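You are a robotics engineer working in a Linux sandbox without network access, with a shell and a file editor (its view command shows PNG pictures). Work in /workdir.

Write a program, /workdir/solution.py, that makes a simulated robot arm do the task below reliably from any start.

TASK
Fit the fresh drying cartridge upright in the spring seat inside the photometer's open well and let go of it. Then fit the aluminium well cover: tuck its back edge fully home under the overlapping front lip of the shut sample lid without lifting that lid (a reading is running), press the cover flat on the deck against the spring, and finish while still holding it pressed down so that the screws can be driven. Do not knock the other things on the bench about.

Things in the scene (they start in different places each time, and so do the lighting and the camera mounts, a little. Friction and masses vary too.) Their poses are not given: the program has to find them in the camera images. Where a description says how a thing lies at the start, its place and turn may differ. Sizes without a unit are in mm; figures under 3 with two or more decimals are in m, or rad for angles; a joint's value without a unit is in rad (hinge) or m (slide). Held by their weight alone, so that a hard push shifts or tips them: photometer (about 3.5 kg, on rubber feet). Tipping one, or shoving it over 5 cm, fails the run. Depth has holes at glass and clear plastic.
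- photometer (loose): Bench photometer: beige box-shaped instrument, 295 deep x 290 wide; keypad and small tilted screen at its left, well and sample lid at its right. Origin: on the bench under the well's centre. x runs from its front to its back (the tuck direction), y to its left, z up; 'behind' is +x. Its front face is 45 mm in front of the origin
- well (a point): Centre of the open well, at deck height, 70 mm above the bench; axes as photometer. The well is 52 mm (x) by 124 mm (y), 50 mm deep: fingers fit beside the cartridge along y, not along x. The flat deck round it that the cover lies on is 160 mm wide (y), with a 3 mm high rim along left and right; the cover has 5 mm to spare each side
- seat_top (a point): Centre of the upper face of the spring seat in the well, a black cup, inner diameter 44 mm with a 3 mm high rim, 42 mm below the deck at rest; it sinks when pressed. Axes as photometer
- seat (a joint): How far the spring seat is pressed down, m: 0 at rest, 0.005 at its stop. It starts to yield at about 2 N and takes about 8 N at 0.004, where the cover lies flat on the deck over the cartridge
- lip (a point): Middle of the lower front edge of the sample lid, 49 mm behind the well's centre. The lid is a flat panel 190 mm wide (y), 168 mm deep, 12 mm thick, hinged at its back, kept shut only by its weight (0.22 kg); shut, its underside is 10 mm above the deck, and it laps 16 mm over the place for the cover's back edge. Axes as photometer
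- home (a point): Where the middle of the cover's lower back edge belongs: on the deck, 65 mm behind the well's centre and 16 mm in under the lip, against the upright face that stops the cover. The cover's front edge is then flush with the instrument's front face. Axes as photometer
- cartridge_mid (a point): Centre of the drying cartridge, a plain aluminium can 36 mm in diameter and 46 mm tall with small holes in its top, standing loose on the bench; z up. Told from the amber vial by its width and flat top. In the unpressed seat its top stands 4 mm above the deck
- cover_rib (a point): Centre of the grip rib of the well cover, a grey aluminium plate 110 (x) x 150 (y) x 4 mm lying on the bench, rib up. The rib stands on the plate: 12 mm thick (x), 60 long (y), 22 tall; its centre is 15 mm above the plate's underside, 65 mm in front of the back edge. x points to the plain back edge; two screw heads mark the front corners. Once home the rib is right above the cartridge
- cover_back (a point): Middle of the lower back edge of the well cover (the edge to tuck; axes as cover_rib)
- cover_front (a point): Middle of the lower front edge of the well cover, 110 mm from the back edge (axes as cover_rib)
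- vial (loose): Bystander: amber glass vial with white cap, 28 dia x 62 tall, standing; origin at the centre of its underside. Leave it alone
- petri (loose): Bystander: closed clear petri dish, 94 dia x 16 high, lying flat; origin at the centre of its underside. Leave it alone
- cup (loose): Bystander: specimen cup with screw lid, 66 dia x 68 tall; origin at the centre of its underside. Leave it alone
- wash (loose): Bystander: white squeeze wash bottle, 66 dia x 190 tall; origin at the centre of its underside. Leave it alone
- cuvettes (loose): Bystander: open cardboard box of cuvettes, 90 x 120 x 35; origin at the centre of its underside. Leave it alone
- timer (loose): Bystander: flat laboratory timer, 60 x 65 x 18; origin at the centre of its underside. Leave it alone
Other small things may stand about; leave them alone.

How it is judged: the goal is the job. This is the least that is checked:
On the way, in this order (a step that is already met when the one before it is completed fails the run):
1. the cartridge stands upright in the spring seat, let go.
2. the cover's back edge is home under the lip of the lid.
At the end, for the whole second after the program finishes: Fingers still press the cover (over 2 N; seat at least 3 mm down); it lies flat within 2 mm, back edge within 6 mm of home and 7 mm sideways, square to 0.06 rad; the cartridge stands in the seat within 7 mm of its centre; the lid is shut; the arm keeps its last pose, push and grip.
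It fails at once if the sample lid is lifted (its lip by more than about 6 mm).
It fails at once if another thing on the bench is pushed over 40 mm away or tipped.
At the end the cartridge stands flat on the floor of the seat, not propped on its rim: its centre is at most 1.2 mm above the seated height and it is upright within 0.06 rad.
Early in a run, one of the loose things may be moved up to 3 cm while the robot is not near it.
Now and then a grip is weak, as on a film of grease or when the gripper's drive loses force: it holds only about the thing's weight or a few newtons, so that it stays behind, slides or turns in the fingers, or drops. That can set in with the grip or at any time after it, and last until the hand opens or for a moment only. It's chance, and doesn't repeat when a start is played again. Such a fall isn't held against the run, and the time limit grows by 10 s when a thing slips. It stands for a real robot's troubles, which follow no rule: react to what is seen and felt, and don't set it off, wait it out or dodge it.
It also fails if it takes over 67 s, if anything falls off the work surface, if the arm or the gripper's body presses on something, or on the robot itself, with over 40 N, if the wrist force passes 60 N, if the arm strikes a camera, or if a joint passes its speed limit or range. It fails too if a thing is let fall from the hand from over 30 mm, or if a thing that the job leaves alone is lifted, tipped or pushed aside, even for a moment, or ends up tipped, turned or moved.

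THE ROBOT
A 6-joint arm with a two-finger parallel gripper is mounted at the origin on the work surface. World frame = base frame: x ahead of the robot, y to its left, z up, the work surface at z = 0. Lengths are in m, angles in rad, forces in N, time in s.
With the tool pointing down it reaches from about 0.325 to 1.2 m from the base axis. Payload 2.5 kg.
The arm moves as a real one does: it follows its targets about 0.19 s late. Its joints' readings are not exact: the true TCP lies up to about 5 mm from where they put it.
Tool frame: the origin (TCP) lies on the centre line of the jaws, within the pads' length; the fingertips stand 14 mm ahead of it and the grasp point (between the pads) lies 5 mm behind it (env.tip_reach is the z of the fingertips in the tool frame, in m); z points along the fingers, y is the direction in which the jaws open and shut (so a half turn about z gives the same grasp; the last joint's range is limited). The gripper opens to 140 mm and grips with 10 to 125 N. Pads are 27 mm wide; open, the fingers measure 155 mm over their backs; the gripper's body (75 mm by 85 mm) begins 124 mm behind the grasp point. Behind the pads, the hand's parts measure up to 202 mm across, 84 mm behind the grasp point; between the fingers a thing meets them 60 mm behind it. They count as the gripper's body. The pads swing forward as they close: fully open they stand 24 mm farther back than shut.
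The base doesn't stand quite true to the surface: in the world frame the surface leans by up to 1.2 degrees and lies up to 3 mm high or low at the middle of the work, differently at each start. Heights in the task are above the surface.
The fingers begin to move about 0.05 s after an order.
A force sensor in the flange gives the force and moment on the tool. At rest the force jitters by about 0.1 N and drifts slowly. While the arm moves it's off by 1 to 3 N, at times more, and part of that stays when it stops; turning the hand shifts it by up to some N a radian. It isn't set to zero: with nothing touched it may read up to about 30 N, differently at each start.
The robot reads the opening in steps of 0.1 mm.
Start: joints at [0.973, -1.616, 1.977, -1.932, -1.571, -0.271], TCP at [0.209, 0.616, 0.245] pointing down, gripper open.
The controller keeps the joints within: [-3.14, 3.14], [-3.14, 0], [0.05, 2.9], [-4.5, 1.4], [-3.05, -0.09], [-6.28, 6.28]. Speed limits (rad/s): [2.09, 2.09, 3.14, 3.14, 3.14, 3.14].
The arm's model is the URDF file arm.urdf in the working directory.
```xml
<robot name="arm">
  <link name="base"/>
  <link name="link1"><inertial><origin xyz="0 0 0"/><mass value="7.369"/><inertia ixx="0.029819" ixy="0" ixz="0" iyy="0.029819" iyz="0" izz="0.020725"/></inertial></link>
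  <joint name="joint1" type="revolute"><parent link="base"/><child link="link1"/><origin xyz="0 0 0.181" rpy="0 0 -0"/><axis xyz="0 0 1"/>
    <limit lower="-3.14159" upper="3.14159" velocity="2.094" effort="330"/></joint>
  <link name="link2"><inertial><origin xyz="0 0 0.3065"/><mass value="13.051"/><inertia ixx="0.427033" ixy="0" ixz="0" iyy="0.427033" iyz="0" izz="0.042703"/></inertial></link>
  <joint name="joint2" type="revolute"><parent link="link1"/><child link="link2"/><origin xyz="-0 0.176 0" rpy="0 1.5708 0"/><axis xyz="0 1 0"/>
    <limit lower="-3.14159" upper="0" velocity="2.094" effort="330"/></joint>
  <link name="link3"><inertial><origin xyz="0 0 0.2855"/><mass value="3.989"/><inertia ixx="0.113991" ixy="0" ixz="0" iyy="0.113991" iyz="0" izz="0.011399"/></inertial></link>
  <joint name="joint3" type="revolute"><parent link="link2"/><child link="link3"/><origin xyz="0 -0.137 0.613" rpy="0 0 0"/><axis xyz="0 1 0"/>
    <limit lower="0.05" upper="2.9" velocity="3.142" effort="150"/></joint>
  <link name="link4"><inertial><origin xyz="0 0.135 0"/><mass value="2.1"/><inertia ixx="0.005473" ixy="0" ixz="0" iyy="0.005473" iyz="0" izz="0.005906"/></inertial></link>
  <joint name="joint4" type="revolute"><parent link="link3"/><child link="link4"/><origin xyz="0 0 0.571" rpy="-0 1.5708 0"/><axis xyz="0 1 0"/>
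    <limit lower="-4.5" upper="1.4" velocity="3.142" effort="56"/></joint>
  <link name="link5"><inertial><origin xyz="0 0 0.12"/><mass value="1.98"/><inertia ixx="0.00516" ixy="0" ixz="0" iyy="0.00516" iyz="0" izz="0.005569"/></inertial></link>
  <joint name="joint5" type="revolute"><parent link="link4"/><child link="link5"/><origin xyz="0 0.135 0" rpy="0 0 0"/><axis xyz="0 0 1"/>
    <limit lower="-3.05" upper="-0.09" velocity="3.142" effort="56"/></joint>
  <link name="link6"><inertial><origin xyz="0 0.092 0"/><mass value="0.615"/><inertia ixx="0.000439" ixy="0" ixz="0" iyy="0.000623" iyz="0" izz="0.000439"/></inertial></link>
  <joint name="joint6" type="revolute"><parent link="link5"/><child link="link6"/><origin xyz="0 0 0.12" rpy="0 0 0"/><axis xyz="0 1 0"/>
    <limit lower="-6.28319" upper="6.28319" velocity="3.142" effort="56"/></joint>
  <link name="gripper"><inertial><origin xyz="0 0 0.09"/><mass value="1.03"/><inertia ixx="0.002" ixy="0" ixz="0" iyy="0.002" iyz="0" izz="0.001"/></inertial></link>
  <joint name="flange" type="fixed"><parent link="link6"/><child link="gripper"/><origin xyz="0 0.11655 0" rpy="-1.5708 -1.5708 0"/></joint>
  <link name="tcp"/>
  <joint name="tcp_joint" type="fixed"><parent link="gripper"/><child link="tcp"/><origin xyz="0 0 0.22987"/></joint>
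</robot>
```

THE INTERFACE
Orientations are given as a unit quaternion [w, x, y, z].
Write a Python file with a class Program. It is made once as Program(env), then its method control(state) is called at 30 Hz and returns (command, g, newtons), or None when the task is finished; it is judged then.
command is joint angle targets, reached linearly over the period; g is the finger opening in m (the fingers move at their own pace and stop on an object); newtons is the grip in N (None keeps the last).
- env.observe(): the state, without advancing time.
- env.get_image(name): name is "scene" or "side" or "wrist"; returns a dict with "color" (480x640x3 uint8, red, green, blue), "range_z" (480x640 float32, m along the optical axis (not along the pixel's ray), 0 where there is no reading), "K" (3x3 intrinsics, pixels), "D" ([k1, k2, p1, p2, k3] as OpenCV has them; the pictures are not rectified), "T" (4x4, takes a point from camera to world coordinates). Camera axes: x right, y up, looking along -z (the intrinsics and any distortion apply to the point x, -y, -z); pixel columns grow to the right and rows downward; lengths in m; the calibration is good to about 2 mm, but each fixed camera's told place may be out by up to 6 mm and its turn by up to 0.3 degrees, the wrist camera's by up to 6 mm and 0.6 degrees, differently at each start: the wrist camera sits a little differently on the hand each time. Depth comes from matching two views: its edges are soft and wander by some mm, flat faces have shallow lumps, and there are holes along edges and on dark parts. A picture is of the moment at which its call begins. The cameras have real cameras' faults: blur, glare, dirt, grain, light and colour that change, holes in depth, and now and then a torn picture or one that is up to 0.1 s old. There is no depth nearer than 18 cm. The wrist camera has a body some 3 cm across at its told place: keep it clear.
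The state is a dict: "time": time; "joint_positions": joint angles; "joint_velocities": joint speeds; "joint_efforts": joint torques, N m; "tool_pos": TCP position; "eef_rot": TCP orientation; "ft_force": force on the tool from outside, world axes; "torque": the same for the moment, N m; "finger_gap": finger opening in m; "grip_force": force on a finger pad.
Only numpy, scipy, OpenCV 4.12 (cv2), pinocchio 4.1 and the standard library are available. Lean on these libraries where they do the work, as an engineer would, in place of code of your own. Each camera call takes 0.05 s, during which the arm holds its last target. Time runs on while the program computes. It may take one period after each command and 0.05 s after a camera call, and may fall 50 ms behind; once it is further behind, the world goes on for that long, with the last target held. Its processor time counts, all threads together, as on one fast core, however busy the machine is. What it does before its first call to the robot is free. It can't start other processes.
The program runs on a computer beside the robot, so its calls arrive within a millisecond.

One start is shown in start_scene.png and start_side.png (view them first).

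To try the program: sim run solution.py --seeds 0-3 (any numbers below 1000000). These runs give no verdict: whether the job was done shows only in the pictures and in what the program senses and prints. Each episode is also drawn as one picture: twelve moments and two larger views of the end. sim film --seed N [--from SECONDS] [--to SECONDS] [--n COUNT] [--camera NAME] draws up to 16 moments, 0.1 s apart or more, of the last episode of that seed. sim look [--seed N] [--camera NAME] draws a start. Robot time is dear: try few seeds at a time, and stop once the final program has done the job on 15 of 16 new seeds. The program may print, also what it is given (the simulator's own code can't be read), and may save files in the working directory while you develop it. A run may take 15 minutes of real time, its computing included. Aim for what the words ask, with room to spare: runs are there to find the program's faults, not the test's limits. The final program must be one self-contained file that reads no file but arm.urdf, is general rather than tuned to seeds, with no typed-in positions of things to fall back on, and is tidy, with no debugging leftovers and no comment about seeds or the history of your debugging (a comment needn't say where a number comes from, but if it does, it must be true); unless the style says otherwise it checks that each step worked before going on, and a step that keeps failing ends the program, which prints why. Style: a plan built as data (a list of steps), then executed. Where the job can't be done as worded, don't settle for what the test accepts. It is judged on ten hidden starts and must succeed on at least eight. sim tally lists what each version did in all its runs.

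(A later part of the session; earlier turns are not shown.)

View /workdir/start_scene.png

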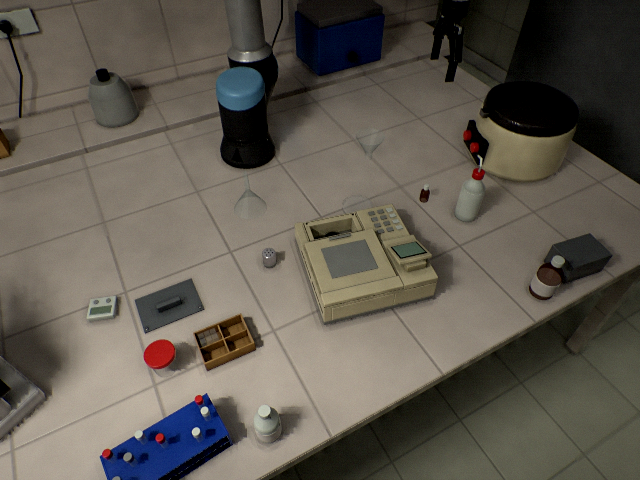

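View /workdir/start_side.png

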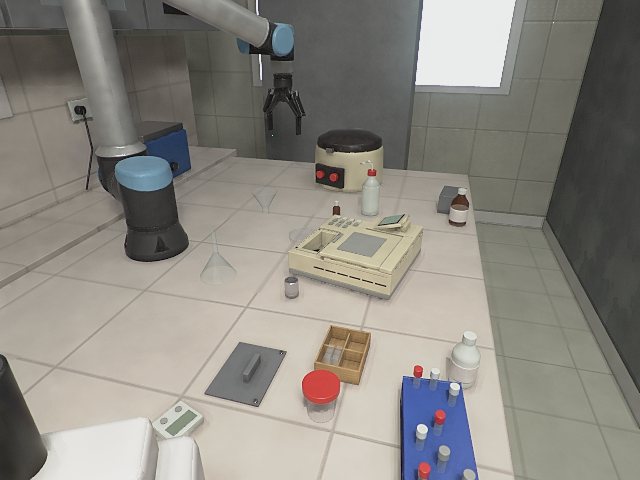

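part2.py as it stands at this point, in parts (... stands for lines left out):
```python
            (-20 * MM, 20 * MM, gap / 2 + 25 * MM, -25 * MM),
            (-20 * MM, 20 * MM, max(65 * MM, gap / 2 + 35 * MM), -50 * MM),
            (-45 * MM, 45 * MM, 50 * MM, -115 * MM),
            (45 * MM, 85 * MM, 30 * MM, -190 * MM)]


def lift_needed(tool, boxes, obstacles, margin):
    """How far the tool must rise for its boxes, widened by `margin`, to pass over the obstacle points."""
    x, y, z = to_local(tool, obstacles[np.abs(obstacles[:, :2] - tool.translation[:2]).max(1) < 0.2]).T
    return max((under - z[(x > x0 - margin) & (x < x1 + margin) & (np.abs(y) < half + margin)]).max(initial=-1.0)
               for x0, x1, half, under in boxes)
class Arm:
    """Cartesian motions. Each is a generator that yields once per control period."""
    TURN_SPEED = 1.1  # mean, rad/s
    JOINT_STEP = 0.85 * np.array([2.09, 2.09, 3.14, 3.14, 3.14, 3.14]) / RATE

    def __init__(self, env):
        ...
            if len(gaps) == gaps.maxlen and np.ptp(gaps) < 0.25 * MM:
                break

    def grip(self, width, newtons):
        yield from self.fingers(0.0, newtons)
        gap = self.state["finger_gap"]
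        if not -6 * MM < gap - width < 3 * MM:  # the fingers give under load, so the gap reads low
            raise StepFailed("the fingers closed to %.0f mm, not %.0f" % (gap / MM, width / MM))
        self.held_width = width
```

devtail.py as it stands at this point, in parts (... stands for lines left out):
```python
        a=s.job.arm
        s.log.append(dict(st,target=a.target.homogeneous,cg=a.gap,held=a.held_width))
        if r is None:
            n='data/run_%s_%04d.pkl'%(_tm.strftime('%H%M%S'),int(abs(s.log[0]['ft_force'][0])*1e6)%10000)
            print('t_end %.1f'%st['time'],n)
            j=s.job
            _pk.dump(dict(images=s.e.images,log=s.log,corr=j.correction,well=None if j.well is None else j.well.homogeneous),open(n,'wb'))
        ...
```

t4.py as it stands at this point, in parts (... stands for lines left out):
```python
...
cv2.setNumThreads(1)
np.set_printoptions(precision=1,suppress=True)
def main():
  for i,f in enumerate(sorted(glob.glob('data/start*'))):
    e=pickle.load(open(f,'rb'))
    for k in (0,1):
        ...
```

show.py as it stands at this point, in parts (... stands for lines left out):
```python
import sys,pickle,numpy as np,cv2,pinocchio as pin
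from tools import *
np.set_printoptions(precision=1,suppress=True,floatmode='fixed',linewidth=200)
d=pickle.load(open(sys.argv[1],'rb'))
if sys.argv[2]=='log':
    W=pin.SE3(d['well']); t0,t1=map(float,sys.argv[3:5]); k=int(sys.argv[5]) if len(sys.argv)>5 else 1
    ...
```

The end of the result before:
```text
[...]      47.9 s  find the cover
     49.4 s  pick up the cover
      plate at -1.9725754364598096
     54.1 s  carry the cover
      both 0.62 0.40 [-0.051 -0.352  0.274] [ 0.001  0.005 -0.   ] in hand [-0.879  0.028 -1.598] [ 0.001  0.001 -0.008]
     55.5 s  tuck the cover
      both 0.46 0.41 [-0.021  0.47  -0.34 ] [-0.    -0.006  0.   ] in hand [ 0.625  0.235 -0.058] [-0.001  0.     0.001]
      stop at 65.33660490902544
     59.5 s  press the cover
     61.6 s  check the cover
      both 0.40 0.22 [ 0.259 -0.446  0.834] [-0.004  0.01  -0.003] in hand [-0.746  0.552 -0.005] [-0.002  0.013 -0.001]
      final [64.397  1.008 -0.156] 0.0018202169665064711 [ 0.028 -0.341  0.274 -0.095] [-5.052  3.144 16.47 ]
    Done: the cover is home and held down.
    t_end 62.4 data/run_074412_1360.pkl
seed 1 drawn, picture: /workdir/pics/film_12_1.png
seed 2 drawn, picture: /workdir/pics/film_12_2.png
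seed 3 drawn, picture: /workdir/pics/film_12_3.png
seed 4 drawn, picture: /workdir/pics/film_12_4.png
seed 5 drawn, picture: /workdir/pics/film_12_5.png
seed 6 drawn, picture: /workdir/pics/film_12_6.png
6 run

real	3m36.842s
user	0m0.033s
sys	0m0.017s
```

```bash
cd /workdir; ls -la data; cat > t6.py <<'E'
import sys,pickle
from part1 import *
np.set_printoptions(precision=2,suppress=True)
d=pickle.load(open('data/run_074101_6161.pkl','rb'))
b,h=survey_map([View([i for i in d['images'] if i['name']==n][:3]) for n in ('scene','side')])
body = cv2.morphologyEx((h.z > DECK_HEIGHT - 12 * MM).astype(np.uint8), cv2.MORPH_CLOSE, np.ones((3, 3)))
body = cv2.morphologyEx(ndimage.binary_fill_holes(body).astype(np.uint8), cv2.MORPH_OPEN,cv2.getStructuringElement(cv2.MORPH_ELLIPSE, (9, 9)))
for x in h.blobs(body): print(x)
D=cv2.applyColorMap(np.clip(h.z/.14*255,0,255).astype(np.uint8),cv2.COLORMAP_TURBO)
cv2.imwrite('a.png',cv2.resize(np.hstack([D[::-1,::-1],np.dstack([body[::-1,::-1]*255]*3)]),None,fx=2,fy=2,interpolation=0))
E
python3 t6.py
```

View /workdir/a.png

View /workdir/pics/film_12_6.png

```text
total 477724
drwxr-xr-x 2 agent agent     4096 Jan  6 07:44 .
drwxr-xr-x 4 agent agent     4096 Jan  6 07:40 ..
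-rw-r--r-- 1 agent agent 21829187 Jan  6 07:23 ex1.pkl
-rw-r--r-- 1 agent agent 35000144 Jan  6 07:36 run_073649_6775.pkl
-rw-r--r-- 1 agent agent 45173003 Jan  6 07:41 run_074101_6161.pkl
-rw-r--r-- 1 agent agent 67108864 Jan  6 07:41 run_074150_1394.pkl
-rw-r--r-- 1 agent agent 67108864 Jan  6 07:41 run_074152_6460.pkl
-rw-r--r-- 1 agent agent 67108864 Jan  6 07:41 run_074153_8249.pkl
-rw-r--r-- 1 agent agent 67108864 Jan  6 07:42 run_074213_7117.pkl
-rw-r--r-- 1 agent agent 67108864 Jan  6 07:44 run_074412_1360.pkl
-rw-r--r-- 1 agent agent 12905920 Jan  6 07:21 start_1799220090327.pkl
-rw-r--r-- 1 agent agent 12905920 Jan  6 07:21 start_1799220090631.pkl
-rw-r--r-- 1 agent agent 12905920 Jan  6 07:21 start_1799220090817.pkl
-rw-r--r-- 1 agent agent 12905920 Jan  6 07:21 start_1799220092361.pkl
Blob(xy=array([0.46, 0.64]), length=0.312, width=0.296, yaw=np.float64(1.5707963267948966), top=np.float32(0.22401902))
Blob(xy=array([0.68, 0.13]), length=0.3579825744628906, width=0.31044558715820314, yaw=np.float64(1.8157750060567805), top=np.float32(0.09567451))
Blob(xy=array([ 0.65, -0.48]), length=0.07334302520751954, width=0.0715541763305664, yaw=np.float64(1.1071487694436986), top=np.float32(0.0689604))
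Blob(xy=array([ 0.86, -0.52]), length=0.23409846496582032, width=0.10217696380615235, yaw=np.float64(1.6642731062867313), top=np.float32(0.08440001))
Blob(xy=array([0.9 , 0.53]), length=0.2478544921875, width=0.09510796356201172, yaw=np.float64(1.5490605380840514), top=np.float32(0.07551894))
Blob(xy=array([ 0.91, -0.33]), length=0.052000000000000005, width=0.052000000000000005, yaw=np.float64(1.5707963267948966), top=np.float32(0.10671601))
```

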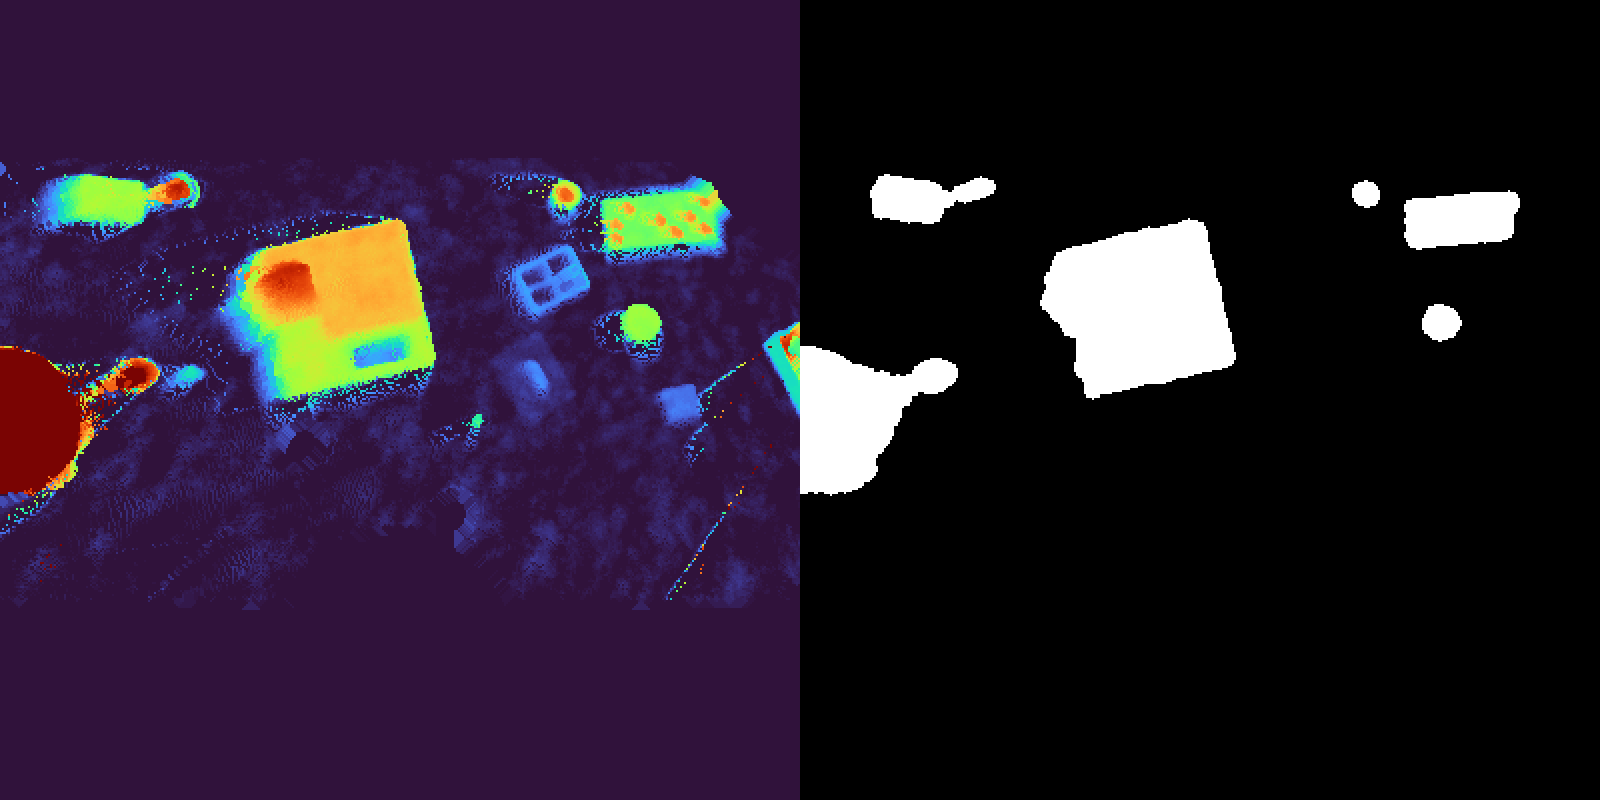

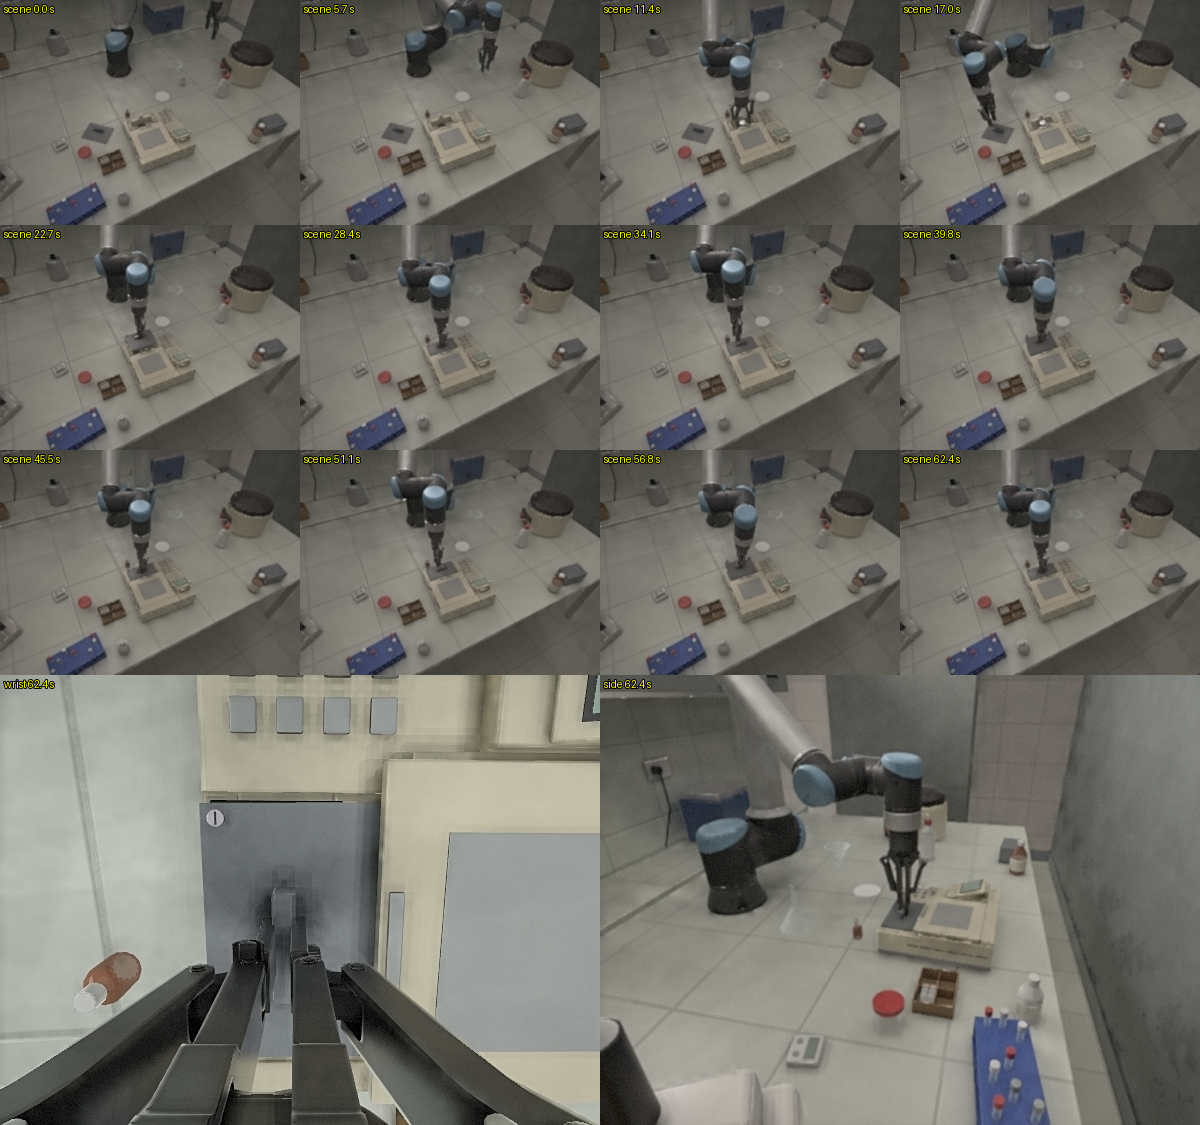

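```bash
cd /workdir; rm data/run_0741[5]* data/run_0742* data/run_0744*; python3 - <<'E'
s=open('part1.py').read()
def rep(a,b):
    global s
    assert s.count(a)==1,(s.count(a),a); s=s.replace(a,b)
rep('''        self.z = np.where(z == unknown, 0, z)
''','''        self.known = z != unknown
        self.z = np.where(self.known, z, 0)
''')
rep('''    def above(self, height):
        mask = self.z > height
''','''    def points(self, mask):
''')
rep('''reaches=(12 * MM, 5 * MM, 4 * MM)):
    """Refine `frame` so that the shape's top faces and their rims lie where the camera sees them.

    Returns the frame and the share of the rim that matches, which is 0 if the shape is not there.
''','''reaches=(12 * MM, 5 * MM, 4 * MM), both_ways=True):
    """Refine `frame` so that the shape's top faces and their rims lie where the camera sees them.

    Returns the frame and the share of the rim that matches, which is 0 if the shape is not there
    or, with `both_ways`, if the rims that are seen do not fix it in both x and y.
''')
rep('''    pinned_both_ways = np.linalg.eigvalsh(matched.T @ matched)[0] > 4
    if flat_share < 0.6 or not pinned_both_ways or abs(fit.x[3]) > 2:''','''    loose = both_ways and np.linalg.eigvalsh(matched.T @ matched)[0] < 4
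    if flat_share < 0.6 or loose or abs(fit.x[3]) > 2.5:''')
a=s.index('def rough_photometer'); b=s.index('def rough_ribs')
s=s[:a]+'''def rough_photometer(heights):
    """The well's pose on the map: the best match of deck, well, lid and the bench beside them."""
    model = np.vstack([face(FRONT_X + 8 * MM, LIP_X - 8 * MM, 70 * MM, BODY_WIDTH - LID_Y - 15 * MM, DECK_RIM, 12 * MM),
                       face(-10 * MM, 11 * MM, -45 * MM, 46 * MM, SEAT_Z, 10 * MM),
                       face(LIP_X + 10 * MM, LIP_X + 160 * MM, -85 * MM, 86 * MM, LID_TOP, 17 * MM),
                       face(FRONT_X - 25 * MM, FRONT_X - 10 * MM, -90 * MM, 180 * MM, -DECK_HEIGHT, 12 * MM),
                       face(FRONT_X, FRONT_X + BODY_DEPTH, -LID_Y - 25 * MM, -LID_Y - 10 * MM, -DECK_HEIGHT, 12 * MM)])
    shifts = face(-48 * MM, 49 * MM, -48 * MM, 49 * MM, 0, 6 * MM)
    body = cv2.morphologyEx(ndimage.binary_fill_holes(heights.z > DECK_HEIGHT - 12 * MM).astype(np.uint8), cv2.MORPH_OPEN,
                            cv2.getStructuringElement(cv2.MORPH_ELLIPSE, (15, 15)))
    best, least = None, 11 * MM
    for blob in heights.blobs(body):
        if blob.width < 0.8 * BODY_WIDTH:
            continue
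        for quarter, turn in product(range(4), np.radians([-6, -3, 0, 3, 6])):
            well = (pose(*blob.xy, DECK_HEIGHT, yaw=blob.yaw + quarter * np.pi / 2 + turn)
                    * pose(-BODY_DEPTH / 2 - FRONT_X, LID_Y - BODY_WIDTH / 2))
            expected = to_world(well, model) + shifts[:, None]
            misfit = np.minimum(np.abs(heights.at(expected[..., :2]) - expected[..., 2]), 25 * MM).mean(1)
            if misfit.min() < least:
                best, least = shifted(well, shifts[misfit.argmin()]), misfit.min()
    return best


def rough_cans(heights, tall=CAN_HEIGHT):
    """Places on the map where the cartridge may be, the likeliest first."""
    def misfit(blob):
        return abs(blob.top - tall) + abs(blob.width - 2 * CAN_RADIUS) / 2 + abs(blob.length - 2 * CAN_RADIUS) / 4
    blobs = [b for b in heights.blobs(heights.z > 0.7 * tall) if misfit(b) < 30 * MM]
    return [np.r_[b.xy, CAN_HEIGHT] for b in sorted(blobs, key=misfit)]


'''+s[b:]
a=s.index('def find_standing_can'); b=s.index('def find_can_in_well')
s=s[:a]+'''def find_loose_can(view, heights, deck_z):
    """The cartridge, standing or lying, on the bench or on top of the photometer."""
    raised = (heights.relief(60 * MM) > 1.3 * CAN_RADIUS) & (np.abs(heights.z - deck_z) > 9 * MM)
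    for blob in heights.blobs(raised):
        if not 28 * MM < blob.length < 58 * MM or not 26 * MM < blob.width < 46 * MM:
            continue
        frame, match = fit_shape(view, pose(*blob.xy, blob.top), CAN, (7 * MM, 4 * MM))
        if match > 0.6 and tilt_of(frame) < 0.3:
            return frame
        points = view.cloud()
        points = points[(np.linalg.norm(points[:, :2] - blob.xy, axis=1) < 32 * MM)
                        & (np.abs(points[:, 2] - blob.top) < CAN_RADIUS)]
        if len(points) > 300:
            middle = pose(*blob.xy, blob.top - CAN_RADIUS, pitch=np.pi / 2, yaw=blob.yaw)
            frame, share = fit_can(points, [middle * pose(z=CAN_HEIGHT / 2)])
            if share > 0.75 and abs(tilt_of(frame) - np.pi / 2) < 0.4:
                return frame
    return None


def count_vent_holes(view, can):
    """The number of small dark spots on the end of the cartridge that `can` points to."""
    cell = 0.5 * MM
    grid = face(-CAN_RADIUS, CAN_RADIUS, -CAN_RADIUS, CAN_RADIUS, 0, cell)
    grid = grid.reshape(int(np.sqrt(len(grid))), -1, 3)
    rows, cols, _ = view.pixels(can, grid)
    grey = cv2.GaussianBlur(cv2.cvtColor(view.color, cv2.COLOR_RGB2GRAY)[rows, cols], (0, 0), 1.2)
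    ground = cv2.morphologyEx(grey, cv2.MORPH_CLOSE, cv2.getStructuringElement(cv2.MORPH_ELLIPSE, (13, 13)))
    dark = (grey < 0.78 * ground) & (np.hypot(grid[..., 0], grid[..., 1]) < CAN_RADIUS - 3 * MM)
    areas = np.bincount(ndimage.label(dark)[0].ravel())[1:] * cell ** 2
    return np.count_nonzero((areas > 1.5 * MM ** 2) & (areas < 30 * MM ** 2))


'''+s[b:]
open('part1.py','w').write(s)

s=open('part2.py').read()
rep('''            (45 * MM, 85 * MM, 30 * MM, -190 * MM)]''','''            (45 * MM, 85 * MM, 30 * MM, -190 * MM),
            (-65 * MM, 65 * MM, 65 * MM, -230 * MM)]''')
rep(".max(1) < 0.2]).T",".max(1) < 0.35]).T")
rep("0.85 * np.array","0.8 * np.array")
rep('''    def grip(self, width, newtons):
        yield from self.fingers(0.0, newtons)
        gap = self.state["finger_gap"]
        if not -6 * MM < gap - width < 3 * MM:  # the fingers give under load, so the gap reads low
            raise StepFailed("the fingers closed to %.0f mm, not %.0f" % (gap / MM, width / MM))
        self.held_width = width
''','''    def grip(self, newtons, *widths):
        """Close on a thing that has one of the widths."""
        yield from self.fingers(0.0, newtons)
        gap = self.state["finger_gap"]
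        for width in widths:
            if -6 * MM < gap - width < 3 * MM:  # the fingers give under load, so the gap reads low
                self.held_width = width
                return
        raise StepFailed("the fingers closed to %.0f mm, not %.0f" % (gap / MM, widths[0] / MM))
''')
open('part2.py','w').write(s)
E
cat > part3.py <<'E'
# ---------------------------------------------------------------- the steps of the job

class Job:
    CAN_GAP, CAN_GRIP_DEPTH, CAN_GRIP = 58 * MM, 26 * MM, 50.0
    RIB_GAP, RIB_GRIP = 36 * MM, 70.0
    SKIM = 1.5 * MM  # height of the cover's back edge over the deck while it is tucked
    ENTRY_TILT, HOME_TILT = np.radians(12), np.radians(6)  # both clear the cartridge and the lip
    PRESS = 13.0  # N, well above the spring's 8
    PICK_SLANT, STAND_SLANT = np.radians(30), np.radians(-47)  # of the hand, to stand up a lying cartridge

    def __init__(self, env):
        self.env, self.arm = env, Arm(env)
        self.tip = env.tip_reach
        self.correction = np.eye(4)  # from the wrist camera's told pose to its true one
        self.bench = self.well = self.can = self.cover = None  # frames in the world
        self.heights = None  # map of the whole bench
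        self.obstacles = self.nearby = None  # tall points of that map; all points last seen below the hand
        self.places = {}  # where to look for each thing
        self.picked_at = {}  # the tool's pose where each thing was first taken
        self.grasp = self.first_grasp = None  # the tool's pose in the held thing's frame, now and when gripped
        self.free_force = self.stop_x = None

    # ---- looking and travelling

    def picture(self, camera="wrist"):
        return View([self.env.get_image(camera) for _ in range(3)], self.correction if camera == "wrist" else np.eye(4))

    def look(self, find, tries=3):
        """What `find` makes of the wrist camera's view at rest; None if it finds nothing."""
        yield from self.arm.settle()
        for _ in range(tries):
            found = find(self.picture())
            yield from self.arm.tick()
            if found is not None:
                return found
        return None

    def look_around(self, find):
        """Look for a thing on a height map of what lies below the hand."""
        def on_map(view):
            points = view.cloud(2)
            self.nearby = points[to_local(self.arm.tool, points)[:, 2] > self.tip + 10 * MM]
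            return find(view, HeightMap(self.nearby, self.arm.tool.translation, 0.24, 2 * MM))
        return (yield from self.look(on_map, 2))

    def level(self, point, yaw):
        """Frame at a world point, level with the bench."""
        return pin.SE3((self.bench * pose(yaw=yaw)).rotation, np.array(point))

    def travel(self, goal, load=(), speed=0.3):
        """Go to `goal`, or as near above it as is safe, passing over all that stands in the way."""
        if np.linalg.norm(goal.translation[:2]) < NEAREST_REACH:
            raise StepFailed("the place is too near the arm's base")
        start = self.arm.target
        boxes = hand_boxes(self.arm.held_width or self.arm.gap) + list(load)
        safe = []
        for share in np.linspace(0, 1, 15):
            way = self.level(start.translation + share * (goal.translation - start.translation),
                             yaw_of(start) + share * wrap(yaw_of(goal) - yaw_of(start))) * pointing_down()
            safe.append(way.translation[2] + lift_needed(way, boxes, self.obstacles, 30 * MM) + 15 * MM)
        top = max(start.translation[2], goal.translation[2], *safe)
        yield from self.arm.move(shifted(start, UP * (top - start.translation[2])),
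                                 shifted(goal, UP * (top - goal.translation[2])),
                                 shifted(goal, UP * max(0, safe[-1] - goal.translation[2])), speed=speed, bump=25)

    def set_down(self, tool, leeway):
        """Lower what is held until it touches, which is expected within `leeway` of the pose `tool`."""
        yield from self.arm.move(shifted(tool, UP * leeway), speed=0.12, bump=15)
        yield from self.arm.settle()
        yield from self.arm.feel(-UP, leeway + 8 * MM, 2.5, 9 * MM)
        yield from self.arm.move(self.arm.tool)

    def let_go(self, gap):
        yield from self.arm.fingers(gap)
        yield from self.arm.move(self.arm.target * pose(z=-55 * MM), speed=0.2)

    def below_hand(self):
        """Where to look for a thing that has just left the hand."""
        x, y, z = self.bench.actInv(self.arm.tool).translation
        return to_world(self.bench, np.array([x, y, DECK_HEIGHT]))

    # ---- getting ready

    def calibrate(self):
        offsets = []
        for _ in range(6):
            image = self.env.get_image("wrist")
            offset = pad_offset(View([image]), self.arm.tool, self.tip)
            if offset is not None and np.abs(offset).max() < 12 * MM:
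                offsets.append(offset)
            if len(offsets) == 3:
                mount = self.arm.tool.actInv(pin.SE3(image["T"]))
                self.correction = mount.actInv(pose(*-np.median(offsets, 0)) * mount).homogeneous
                return
            yield from self.arm.tick()
        raise StepFailed("the wrist camera does not see the finger pads")

    def map_bench(self):
        self.bench, self.heights = survey_map([self.picture("scene"), self.picture("side")])
        self.obstacles = to_world(self.bench, self.heights.points(self.heights.z > CAN_HEIGHT + 10 * MM))
        for name, places in (("cartridge", rough_cans(self.heights)), ("cover", rough_ribs(self.heights))):
            self.places[name] = self.reachable(places)[:3] or self.places.get(name)
        yield from self.arm.tick()

    def reachable(self, places):
        return [to_world(self.bench, place) for place in places if np.linalg.norm(place[:2]) > NEAREST_REACH + 40 * MM]

    def survey(self):
        yield from self.map_bench()
        well = rough_photometer(self.heights)
        missing = [name for name, places in self.places.items() if not places] + ["photometer"] * (well is None)
        if missing:
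            raise StepFailed("the fixed cameras do not show the " + " or the ".join(missing))
        self.well = self.bench * well

    def survey_again(self):
        yield from self.arm.move(shifted(self.arm.target, UP * (MAP_TOP + 50 * MM - self.arm.target.translation[2])))
        yield from self.arm.settle()
        yield from self.map_bench()
        lying = self.reachable(rough_cans(self.heights, 2 * CAN_RADIUS))
        self.places["cartridge"] = lying[:1] + self.places["cartridge"][:2] + lying[1:2]

    # ---- the cartridge

    def can_load(self):
        return [(-CAN_HEIGHT / 2, CAN_HEIGHT / 2, CAN_RADIUS, self.tip + CAN_HEIGHT - self.CAN_GRIP_DEPTH)]

    def over_well(self, point, margin=0.0):
        return (np.abs(to_local(self.well, point)[:2]) < np.array([WELL_X, WELL_Y]) + margin).all()

    def obstacles_round(self, point, lowest):
        """All known points near the cartridge at `point` that are higher than `lowest` and not its own."""
        points = np.vstack([self.obstacles, self.nearby[self.nearby[:, 2] > lowest][::3]])
        distance = np.linalg.norm(points[:, :2] - point[:2], axis=1)
        return points[distance > 33 * MM]

    def roomiest_yaw(self, top, obstacles):
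        """The grasp on the standing cartridge that leaves the hand most room, near the one the well needs."""
        boxes = hand_boxes(self.CAN_GAP)
        yaws = yaw_of(self.well) + np.radians([0, 20, -20, 40, -40, 60, -60, 80, -80, 100, -100])
        for margin, yaw in product(np.array([40, 30, 20, 12, 6, 3]) * MM, yaws):
            tool = self.level(top, yaw) * pointing_down(z=self.tip - self.CAN_GRIP_DEPTH)
            if lift_needed(tool, boxes, obstacles, margin) < -3 * MM:
                return yaw
        return None

    def find_cartridge(self):
        self.arm.gap = self.CAN_GAP
        places = list(self.places["cartridge"])
        for _ in range(6):
            place = places.pop(0)
            yaw = self.roomiest_yaw(place, self.obstacles)
            yaw = yaw_of(self.well) if yaw is None else yaw
            yield from self.travel(self.level(place, yaw) * pointing_down(-40 * MM, z=75 * MM))
            self.can = yield from self.look_around(lambda view, heights: find_loose_can(view, heights, self.well.translation[2]))
            if self.can is not None:
                if np.linalg.norm((self.can.translation - place)[:2]) < 50 * MM:
                    return
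                places.insert(0, self.can.translation)
            if not places:
                break
        raise StepFailed("the cartridge is not to be seen")

    def check_cartridge_stands(self):
        if abs(self.can.rotation[2, 2]) < 0.8:
            raise StepFailed("the cartridge lies on its side")
        yield from ()

    def pick_cartridge(self):
        if self.can.rotation[2, 2] < 0:
            self.can = self.can * pose(z=-CAN_HEIGHT, roll=np.pi)
        top = self.can.translation
        if self.over_well(top):
            yaw = yaw_of(self.well)
        else:
            yaw = self.roomiest_yaw(top, self.obstacles_round(top, top[2] - self.CAN_GRIP_DEPTH - 5 * MM))
            if yaw is None:
                raise StepFailed("there is no room for the hand round the cartridge")
        self.grasp = pointing_down(z=self.tip - self.CAN_GRIP_DEPTH)
        grasp = self.level(top, yaw) * self.grasp
        self.picked_at.setdefault("cartridge", grasp)
        yield from self.arm.move(shifted(grasp, UP * (self.CAN_GRIP_DEPTH + 30 * MM)), grasp, speed=0.15, bump=12)
        yield from self.arm.settle()
        yield from self.arm.grip(self.CAN_GRIP, 2 * CAN_RADIUS)

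    def carry_cartridge(self):
        yield from self.travel(self.well * pose(z=CAN_HEIGHT + 40 * MM) * self.grasp, self.can_load(), speed=0.2)

        def find(view):
            well = find_well(view, self.well)
            can = well and find_held_can(view, self.arm.tool, self.arm.tool * self.grasp.inverse())
            return can and (well, can)
        found = yield from self.look(find)
        if found is None:
            raise StepFailed("the well and the held cartridge are not both to be seen")
        self.well, can = found
        # Between flat pads the cartridge can only slide, and turn about the jaws' axis.
        middle = self.arm.tool.actInv(can * pose(z=-CAN_HEIGHT / 2))
        pitch = np.arctan2(-middle.rotation[0, 2], -middle.rotation[2, 2])
        self.grasp = (pose(*middle.translation, pitch=pitch) * pointing_down() * pose(z=CAN_HEIGHT / 2)).inverse()
        if abs(pitch) > 0.3 or abs(middle.translation[0]) > 10 * MM:
            raise StepFailed("the cartridge has turned in the fingers")

    def seat_cartridge(self):
        up = self.well.rotation[:, 2]
        seated = self.well * pose(z=SEAT_Z + CAN_HEIGHT) * self.grasp
        yield from self.arm.move(shifted(seated, up * (30 * MM - SEAT_Z)), shifted(seated, up * 6 * MM), speed=0.1, bump=10)
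        yield from self.arm.settle()
        yield from self.arm.feel(-up, 9 * MM, 2.5, 8 * MM)
        yield from self.arm.move(shifted(self.arm.tool, up * 0.5 * MM))
        yield from self.let_go(self.CAN_GAP)

    def check_cartridge(self):
        yield from self.travel(self.well * pointing_down(-45 * MM, z=70 * MM), speed=0.2)

        def find(view):
            well = find_well(view, self.well)
            can = well and find_can_in_well(view, well)
            return can and (well, can)
        found = yield from self.look(find, 2)
        if found is None:
            raise StepFailed("the cartridge is not in the well", "find the cartridge")
        self.well, self.can = found
        can = self.well.actInv(self.can)
        off_centre, proud = np.linalg.norm(can.translation[:2]), can.translation[2] - SEAT_Z - CAN_HEIGHT
        print("         cartridge %.1f mm off centre, %.1f mm high, leaning %.3f rad" % (off_centre / MM, proud / MM, tilt_of(can)))
        if off_centre > 6 * MM or abs(proud) > 1.1 * MM or tilt_of(can) > 0.05:
            raise StepFailed("the cartridge does not stand flat in the seat", "see that the cartridge stands")

    def recover_cartridge(self):
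        if self.arm.held_width:
            yield from self.travel(shifted(self.picked_at["cartridge"], UP * 60 * MM), self.can_load(), speed=0.2)
            yield from self.set_down(self.picked_at["cartridge"], self.CAN_GRIP_DEPTH)
        self.places["cartridge"] = [self.below_hand()]
        yield from self.let_go(self.CAN_GAP)
        return "check the cartridge" if self.over_well(self.arm.tool.translation, 30 * MM) else None

    # ---- a cartridge that has fallen over

    def slanted(self, middle, yaw, slant):
        """Tool pose that holds the cartridge's middle, the hand leaning towards its camera by `slant`."""
        return self.level(middle, yaw) * pose(pitch=slant) * pointing_down(z=self.tip - 6 * MM)

    def has_room(self, tool, obstacles, margin, gap=CAN_GAP):
        columns = np.vstack([obstacles * [1, 1, share] for share in (1.0, 0.75, 0.5)])
        return lift_needed(tool, hand_boxes(gap), columns, margin) < 0

    def free_spot(self):
        """A bare place on the bench, and a heading round the arm's base along which the hand can lean there."""
        bare = self.heights.known & (np.abs(self.heights.z) < 11 * MM)
        room = ndimage.distance_transform_edt(bare) * self.heights.cell
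        spots = self.heights.points(room > 60 * MM)[::5] * [1, 1, 0]
        radius = np.linalg.norm(spots, axis=1)
        spots = spots[(radius > NEAREST_REACH + 90 * MM) & (radius < 0.85)]
        cells = ((spots[:, :2] - self.heights.corner) / self.heights.cell).astype(int)
        cost = 0.08 * np.linalg.norm(spots - self.arm.tool.translation, axis=1) - np.minimum(room[tuple(cells.T)], 0.11)
        for spot in to_world(self.bench, spots[np.argsort(cost)[:200:2]]):
            headings = np.arctan2(spot[1], spot[0]) + np.array([np.pi, -np.pi]) / 2
            for yaw in sorted(headings, key=lambda yaw: abs(wrap(yaw - yaw_of(self.arm.target)))):
                if self.has_room(self.slanted(spot + UP * CAN_HEIGHT / 2, yaw, self.STAND_SLANT), self.obstacles, 30 * MM):
                    return spot, yaw
        raise StepFailed("there is no free place on the bench")

    def move_to_free_spot(self, grasp, slant, final_slant, middle_height):
        """Take the lying cartridge at `grasp`, and set it down with the hand at `final_slant`."""
        yield from self.arm.move(grasp * pose(z=-60 * MM), grasp, speed=0.12, bump=12)
        yield from self.arm.settle()
        yield from self.arm.grip(self.CAN_GRIP, 2 * CAN_RADIUS, CAN_HEIGHT)
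        spot, yaw = self.free_spot()
        lift = max(grasp.translation[2], spot[2] + DECK_HEIGHT) + 40 * MM
        above = np.r_[spot[:2], lift]
        yield from self.travel(self.slanted(above, yaw, slant), self.can_load(), speed=0.22)
        yield from self.arm.move(self.slanted(above, yaw, final_slant), bump=25)
        yield from self.set_down(self.slanted(spot + UP * middle_height, yaw, final_slant), 9 * MM)
        self.places["cartridge"] = [spot + UP * CAN_HEIGHT]
        yield from self.let_go(self.arm.held_width + 22 * MM)
        yield from self.arm.move(shifted(self.arm.target, UP * 40 * MM))

    def stand_cartridge_up(self):
        """Take it with the hand leaning towards its vented end and set it down leaning the other way.

        Where there is no room for that, lay it on a free spot first.
        """
        middle = (self.can * pose(z=-CAN_HEIGHT / 2)).translation
        heading = np.arctan2(self.can.rotation[1, 2], self.can.rotation[0, 2])
        obstacles = self.obstacles_round(middle, middle[2] - 10 * MM)

        def nearest_first(yaws, to):
            return sorted(yaws, key=lambda yaw: abs(wrap(yaw - to)))

        def vent_holes(view, yaw):
            end = self.level(middle, yaw) * pose(pitch=np.pi / 2) * pose(z=CAN_HEIGHT / 2)
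            points = view.cloud()
            points = points[(can_distance(to_local(end, points)) < 8 * MM) & (points[:, 2] > middle[2] - 12 * MM)]
            end, share = fit_can(points, [end]) if len(points) > 300 else (None, 0)
            return (end, count_vent_holes(view, end)) if share > 0.7 else None

        in_well = self.over_well(middle) and middle[2] < self.well.translation[2]
        for yaw in nearest_first([heading, heading + np.pi], yaw_of(self.arm.target)):
            grasp = self.slanted(middle, yaw, self.PICK_SLANT)
            if in_well or not self.has_room(grasp, obstacles, 6 * MM):
                continue
            yield from self.travel(grasp * pose(-25 * MM, z=-65 * MM))
            found = yield from self.look(lambda view: vent_holes(view, yaw), 2)
            if found is None:
                raise StepFailed("the cartridge has rolled away")
            end, holes = found
            if holes >= 4:
                grasp = self.slanted((end * pose(z=-CAN_HEIGHT / 2)).translation,
                                     np.arctan2(end.rotation[1, 2], end.rotation[0, 2]), self.PICK_SLANT)
                lean = np.pi / 2 - self.PICK_SLANT + self.STAND_SLANT
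                yield from self.move_to_free_spot(grasp, self.PICK_SLANT, self.STAND_SLANT,
                                                  CAN_HEIGHT / 2 * np.cos(lean) + CAN_RADIUS * np.sin(lean))
                return
        self.arm.gap = CAN_HEIGHT + 22 * MM
        yaws = nearest_first(heading + np.arange(4) * np.pi / 2, yaw_of(self.well if in_well else self.arm.target))
        if in_well:
            middle = to_world(self.well, to_local(self.well, middle) * [0.5, 1, 1])
            self.arm.gap = min(self.arm.gap, 2 * (WELL_Y - 10 * MM - abs(to_local(self.well, middle)[1])))
            grasps = [self.slanted(middle, yaw_of(self.well), 0)]
        else:
            grasps = [self.slanted(middle, yaw, 0) for yaw in yaws]
            grasps = [grasp for grasp in grasps if self.has_room(grasp, obstacles, 2 * MM, self.arm.gap)]
        if not grasps:
            raise StepFailed("there is no room for the hand round the lying cartridge")
        yield from self.travel(grasps[0] * pose(z=-80 * MM))
        yield from self.move_to_free_spot(grasps[0], 0, 0, CAN_RADIUS)

    # ---- the cover

    def cover_load(self):
        return [(-COVER_Y, COVER_Y, COVER_BACK, self.tip + PLATE)]

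    def cover_at(self, back_x, back_z, tilt):
        """Tool pose that puts the cover's back edge at (x, z) on the photometer, its front raised by `tilt`."""
        return self.well * pose(back_x, 0, back_z, pitch=tilt) * pose(-COVER_BACK) * self.grasp

    def back_edge(self):
        """Pose of the held cover's back edge on the photometer."""
        return self.well.actInv(self.arm.tool * self.grasp.inverse() * pose(COVER_BACK))

    def measure_held_cover(self, on_deck=False):
        """Update the photometer's frame and the grasp. On the deck, the rim may hide the cover's side edge."""
        def find(view):
            for slide, roll in product((0, -12 * MM), (0, 0.2, -0.2, 0.4, -0.4)):
                start = self.arm.tool * self.grasp.inverse() * pose(z=slide, roll=roll)
                cover, match = fit_shape(view, start, COVER, both_ways=not on_deck)
                if match > (0.07 if on_deck else 0.2):
                    well, match = fit_shape(view, self.well, COVERED_PHOTOMETER, (7 * MM, 4 * MM, 4 * MM))
                    return (well if match > 0.25 else self.well), cover
            return None
        found = yield from self.look(find)
        if found is None:
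            raise StepFailed("the cover is not to be seen in the hand")
        self.well, self.cover = found
        self.grasp = self.cover.actInv(self.arm.tool)

    def find_cover(self):
        self.arm.gap = self.RIB_GAP
        for place in self.places["cover"]:
            yield from self.travel(self.level(place, yaw_of(self.arm.target)) * pointing_down(-60 * MM, z=130 * MM))
            self.cover = yield from self.look_around(find_cover)
            if self.cover is not None:
                return
        raise StepFailed("the cover is not to be seen")

    def pick_cover(self):
        self.grasp = pointing_down(z=PLATE + self.tip, yaw=np.pi / 2)
        yield from self.travel(self.cover * pose(y=-25 * MM, z=65 * MM) * self.grasp)

        def find(view):
            cover, match = fit_shape(view, self.cover, COVER)
            return cover if match > 0.25 else None
        cover = yield from self.look(find)
        if cover is None:
            raise StepFailed("the cover is not where it was")
        up = cover.rotation[:, 2]
        grasp = cover * self.grasp
        self.arm.gap = RIB_THICK + 12 * MM
        yield from self.arm.move(shifted(grasp, up * 40 * MM), shifted(grasp, up * 5 * MM), speed=0.12, bump=12)
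        yield from self.arm.settle()
        # With the fingertips on the plate, the final press does not depend on friction.
        if not (yield from self.arm.feel(-up, 12 * MM, 2.5, 5 * MM)):
            raise StepFailed("the fingertips did not meet the plate")
        yield from self.arm.move(shifted(self.arm.tool, up * 0.4 * MM))
        yield from self.arm.grip(self.RIB_GRIP, RIB_THICK)
        self.picked_at.setdefault("cover", self.arm.tool)
        self.grasp = self.first_grasp = cover.actInv(self.arm.tool)

    def withdraw_cover(self):
        """Slide the held cover out if any of it is under the lid, so that it can be lifted."""
        edge = self.back_edge()
        corners = to_world(edge, np.array([[0, COVER_Y, 0], [0, -COVER_Y, 0]]))
        overlap = corners[:, 0].max() - (LIP_X - 6 * MM)
        if 0 < overlap < 30 * MM and abs(edge.translation[1]) < LID_Y and -10 * MM < corners[:, 2].min() < LID_TOP / 2:
            tilt = np.clip(pin.rpy.matrixToRpy(edge.rotation)[1], self.HOME_TILT, self.ENTRY_TILT)
            x, y, z = edge.translation
            raised = self.well * pose(x, y, max(z, self.SKIM), pitch=tilt, yaw=yaw_of(edge)) * pose(-COVER_BACK) * self.grasp
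            yield from self.arm.move(raised, speed=0.02, bump=25)
            out = self.well * pose(x - overlap, y, max(z, 2 * self.SKIM), pitch=self.ENTRY_TILT, yaw=yaw_of(edge))
            yield from self.arm.move(out * pose(-COVER_BACK) * self.grasp, speed=0.03, bump=20)

    def carry_cover(self):
        yield from self.withdraw_cover()
        yield from self.travel(self.cover_at(32 * MM, 40 * MM, 0), self.cover_load(), speed=0.2)
        yield from self.measure_held_cover()

    def tuck_cover(self):
        yield from self.arm.move(self.cover_at(38 * MM, 6 * MM, self.ENTRY_TILT), speed=0.1, bump=10)
        yield from self.measure_held_cover()
        yield from self.arm.move(self.cover_at(41 * MM, self.SKIM, self.ENTRY_TILT),
                                 self.cover_at(HOME_X - 4 * MM, self.SKIM, self.HOME_TILT), speed=0.03, bump=8)
        yield from self.arm.settle()
        self.free_force = self.arm.force()
        if not (yield from self.arm.feel(self.well.rotation[:, 0], 9 * MM, 2.5, 4 * MM)):
            raise StepFailed("the back edge did not meet the stop")
        yield from self.arm.move(shifted(self.arm.tool, self.well.rotation[:, 0] * -0.3 * MM))
        yield from self.measure_held_cover(on_deck=True)
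        self.stop_x = self.back_edge().translation[0]
        if self.stop_x < HOME_X - 3 * MM:
            raise StepFailed("the back edge stuck short of the stop")

    def press_cover(self):
        down = -self.well.rotation[:, 2]
        slip = self.grasp * self.first_grasp.inverse()
        if slip.translation[2] < 1 * MM and tilt_of(slip) < 0.03:
            yield from self.arm.move(self.cover_at(self.stop_x, self.SKIM, 0), speed=0.01, bump=25)
        else:
            print("         the cover has slipped in the fingers; putting the fingertips back on the plate")
            yield from self.arm.fingers(RIB_THICK + 6 * MM)
            self.grasp = pointing_down(*self.grasp.translation[:2] * [1, 0], self.first_grasp.translation[2], np.pi / 2)
            yield from self.arm.move(self.cover_at(self.stop_x, 7 * MM, 0), speed=0.02, bump=25)
            yield from self.arm.move(self.cover_at(self.stop_x, self.SKIM, 0), speed=0.005, bump=25)
        if not (yield from self.arm.feel(down, 7 * MM, self.PRESS, 1.5 * MM, self.free_force)):
            raise StepFailed("the cover did not meet the deck")
        if not self.arm.held_width:
            yield from self.arm.grip(self.RIB_GRIP / 2, RIB_THICK)

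    def check_cover(self):
        yield from self.measure_held_cover(on_deck=True)
        up = self.well.rotation[:, 2]
        if not (yield from self.arm.feel(-up, 3 * MM, self.PRESS, 1.5 * MM, self.free_force)):
            raise StepFailed("the cover is not held down")
        edge = self.back_edge()
        x, y, _ = edge.translation
        corners = to_world(edge, np.array(list(product((0, COVER_FRONT - COVER_BACK), (COVER_Y, -COVER_Y), (0,)))))
        print("         cover %.1f mm short of home, %.1f mm aside, turned %.3f rad, %.1f mm over the deck, push %.0f N" % (
            (HOME_X - x) / MM, y / MM, yaw_of(edge), corners[:, 2].mean() / MM, (self.arm.force() - self.free_force) @ up))
        if abs(x - HOME_X) > 4 * MM or abs(y) > 6 * MM or abs(yaw_of(edge)) > 0.045:
            raise StepFailed("the cover is not home")
        if corners[:, 2].mean() > 1.2 * MM or corners[:, 2].max() > 2.5 * MM:
            raise StepFailed("the cover does not lie flat")

    def recover_cover(self):
        if self.arm.held_width:
            yield from self.withdraw_cover()
            if self.over_well(self.arm.tool.translation, 20 * MM):
                yield from self.set_down(self.cover_at(LIP_X - 8 * MM, self.SKIM, np.radians(8)), 10 * MM)
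            else:
                yield from self.travel(shifted(self.picked_at["cover"], UP * 60 * MM), self.cover_load(), speed=0.2)
                yield from self.set_down(self.picked_at["cover"], RIB_TALL)
        self.places["cover"] = [self.below_hand()]
        yield from self.let_go(self.RIB_GAP)


# ---------------------------------------------------------------- the plan

# When a step fails, its `recoveries` are tried in turn until one works. The plan then goes on
# from the step `resume`, unless the failure or the recovery names a better one.
Step = namedtuple("Step", "name action recoveries resume")

FREE_CARTRIDGE, FREE_COVER = [Job.recover_cartridge] * 2, [Job.recover_cover] * 2
PLAN = [
    Step("calibrate the wrist camera", Job.calibrate, [], "calibrate the wrist camera"),
    Step("survey the bench", Job.survey, [], "survey the bench"),
    Step("find the cartridge", Job.find_cartridge, [Job.survey_again], "find the cartridge"),
    Step("see that the cartridge stands", Job.check_cartridge_stands, [Job.stand_cartridge_up] + FREE_CARTRIDGE,
         "find the cartridge"),
    Step("pick up the cartridge", Job.pick_cartridge, FREE_CARTRIDGE, "find the cartridge"),
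    Step("carry the cartridge", Job.carry_cartridge, FREE_CARTRIDGE, "find the cartridge"),
    Step("seat the cartridge", Job.seat_cartridge, FREE_CARTRIDGE, "find the cartridge"),
    Step("check the cartridge", Job.check_cartridge, [], "check the cartridge"),
    Step("find the cover", Job.find_cover, [Job.survey_again], "find the cover"),
    Step("pick up the cover", Job.pick_cover, FREE_COVER, "find the cover"),
    Step("carry the cover", Job.carry_cover, FREE_COVER, "find the cover"),
    Step("tuck the cover", Job.tuck_cover, FREE_COVER, "find the cover"),
    Step("press the cover", Job.press_cover, FREE_COVER, "find the cover"),
    Step("check the cover", Job.check_cover, FREE_COVER, "find the cover"),
]
MAX_FAILURES = 4


class Program:
    def __init__(self, env):
        cv2.setNumThreads(1)
        self.job = Job(env)
        self.periods = self.execute(PLAN)

    def report(self, text):
        print("%5.1f s  %s" % (self.job.arm.state["time"], text))

    def recover(self, step, failure):
        """Returns the name of the step to go on from; None if no recovery worked."""
        resume = failure.resume or step.resume
        for recovery in step.recoveries:
            try:
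                return (yield from recovery(self.job)) or resume
            except StepFailed as setback:
                self.report("  recovery failed: %s" % setback)
        return None if step.recoveries else resume

    def execute(self, plan):
        names = [step.name for step in plan]
        failures, index = Counter(), 0
        while index < len(plan):
            step = plan[index]
            self.report(step.name)
            try:
                yield from step.action(self.job)
                index += 1
            except StepFailed as failure:
                self.report("  failed: %s" % failure)
                failures[step.name] += 1
                resume = (yield from self.recover(step, failure)) if failures[step.name] < MAX_FAILURES else None
                if resume is None:
                    self.report("Giving up: could not %s, because %s." % (step.name, failure))
                    return
                index = names.index(resume)
        self.report("Done: the cover is home and held down.")

    def control(self, state):
        arm = self.job.arm
        arm.sense(state)
        try:
            next(self.periods)
        except StopIteration:
            return None
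        return arm.joints, arm.gap, arm.newtons
E
python3 - <<'E'
s=open('part1.py').read()
s=s.replace("FULL_GAP, PAD_WIDTH, TIP_SWING = 140 * MM, 27 * MM, 24 * MM\n","FULL_GAP, PAD_WIDTH, TIP_SWING = 140 * MM, 27 * MM, 24 * MM\nNEAREST_REACH = 0.325\nMAP_TOP = 0.23  # the map of the bench leaves out what is higher, such as the arm\n").replace("# Hand.","# Robot.").replace("points[:, 2] < 0.23]","points[:, 2] < MAP_TOP]")
open('part1.py','w').write(s)
E
cat > devtail.py <<'E'


import pickle as _pk, time as _tm, os as _os
np.set_printoptions(precision=3, suppress=True)
class _Env:
    def __init__(s, env): s.e=env; s.tip_reach=env.tip_reach; s.images=[]; s.st=None
    def observe(s): s.st=s.e.observe(); return s.st
    def get_image(s, n):
        im=s.e.get_image(n); s.images.append(dict(im,name=n,st=s.st)); return im
_P=Program
_mh=Job.measure_held_cover
def _m(s,on_deck=False):
    w,g=s.well,s.grasp
    yield from _mh(s,on_deck)
    d=g*s.grasp.inverse(); w=w.actInv(s.well)
    print('           [dev] well',w.translation/MM,'in hand',d.translation/MM,pin.rpy.matrixToRpy(d.rotation),'edge',s.back_edge().translation/MM)
Job.measure_held_cover=_m
_cv=count_vent_holes
def count_vent_holes(v,c):
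    n=_cv(v,c); print('           [dev] holes',n); return n
class Program(_P):
    def __init__(s, env):
        s.e=_Env(env); s.log=[]; s.step=''; s.t0=0; super().__init__(s.e)
    def report(s,t):
        if not t.startswith(' '): s.step=t; s.t0=s.job.arm.state['time']
        if t=='seat the cartridge': print('           [dev] can grasp',s.job.grasp.translation/MM,round(tilt_of(s.job.grasp*pointing_down()),3))
        super().report(t)
    def inject(s,st,r): return r
    def control(s, st):
        s.e.st=st
        try: r=super().control(st)
        except Exception:
            import traceback; print(traceback.format_exc()); r=None
        a=s.job.arm
        s.log.append(dict(st,target=a.target.homogeneous,cg=a.gap,held=a.held_width))
        if r is None:
            n='data/run_%s_%04d.pkl'%(_tm.strftime('%H%M%S'),int(abs(s.log[0]['ft_force'][0])*1e6)%10000)
            print('t_end %.1f'%st['time'],n)
            j=s.job
            for i in s.e.images:
                i['color']=cv2.imencode('.jpg',i['color'],[cv2.IMWRITE_JPEG_QUALITY,93])[1]; i['range_z']=cv2.imencode('.png',np.rint(np.clip(i['range_z'],0,3.2)*2e4).astype(np.uint16))[1]
            _pk.dump(dict(images=s.e.images,log=s.log,corr=j.correction,well=None if j.well is None else j.well.homogeneous),open(n,'wb'))
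            return None
        return s.inject(st,r)
E
cat >> tools.py <<'E'
def load(f):
    d=pickle.load(open(f,'rb'))
    for i in d['images']:
        if i['color'].ndim<3:
            i['color']=cv2.imdecode(i['color'],1); i['range_z']=(cv2.imdecode(i['range_z'],-1)/2e4).astype(np.float32)
    return d
E
sed -i "s/^d=pickle.load(open(sys.argv\[1\],'rb'))/d=load(sys.argv[1])/" show.py
cat > t4.py <<'E'
from tools import *
import re
src=open('part1.py').read().replace("    return best\n\n\ndef rough_cans","    print('least',least*1000)\n    return best\n\n\ndef rough_cans")
exec(src)
import time
np.set_printoptions(precision=1,suppress=True)
for f in sorted(glob.glob('data/start*'))+sorted(glob.glob('data/run*')):
    if 'start' in f: e=pickle.load(open(f,'rb')); V=[View(e[n]) for n in ('scene','side')]; W=None
    else:
        d=load(f); V=[View([i for i in d['images'] if i['name']==n][:3]) for n in ('scene','side')]; W=d['well']
    b,h=survey_map(V); t=time.time(); w=rough_photometer(h); t=time.time()-t
    w=b*w
    if W is not None: w=pin.SE3(W).actInv(w)
    print(f,w.translation*1000,np.degrees(yaw_of(w)).round(1),round(t,2),len(rough_cans(h)),len(rough_ribs(h)))
E
python3 t4.py
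```

```text
least 5.613979364032423
data/start_1799220090327.pkl [612.8  18.8  69.3] -9.9 0.07 4 1
least 3.333298481747525
data/start_1799220090631.pkl [590.7  35.   64.4] 10.7 0.07 5 2
least 4.055866450672773
data/start_1799220090817.pkl [603.6 -33.   61.9] 2.1 0.07 8 2
least 6.154097159012808
data/start_1799220092361.pkl [575.7 117.2  76.5] -15.1 0.06 5 1
least 5.742468791940348
data/run_073649_6775.pkl [-6.3 -8.1  1.7] -2.7 0.06 3 2
least 3.715289327440516
data/run_074101_6161.pkl [595.1  37.3  65.5] 10.2 0.06 7 3
```

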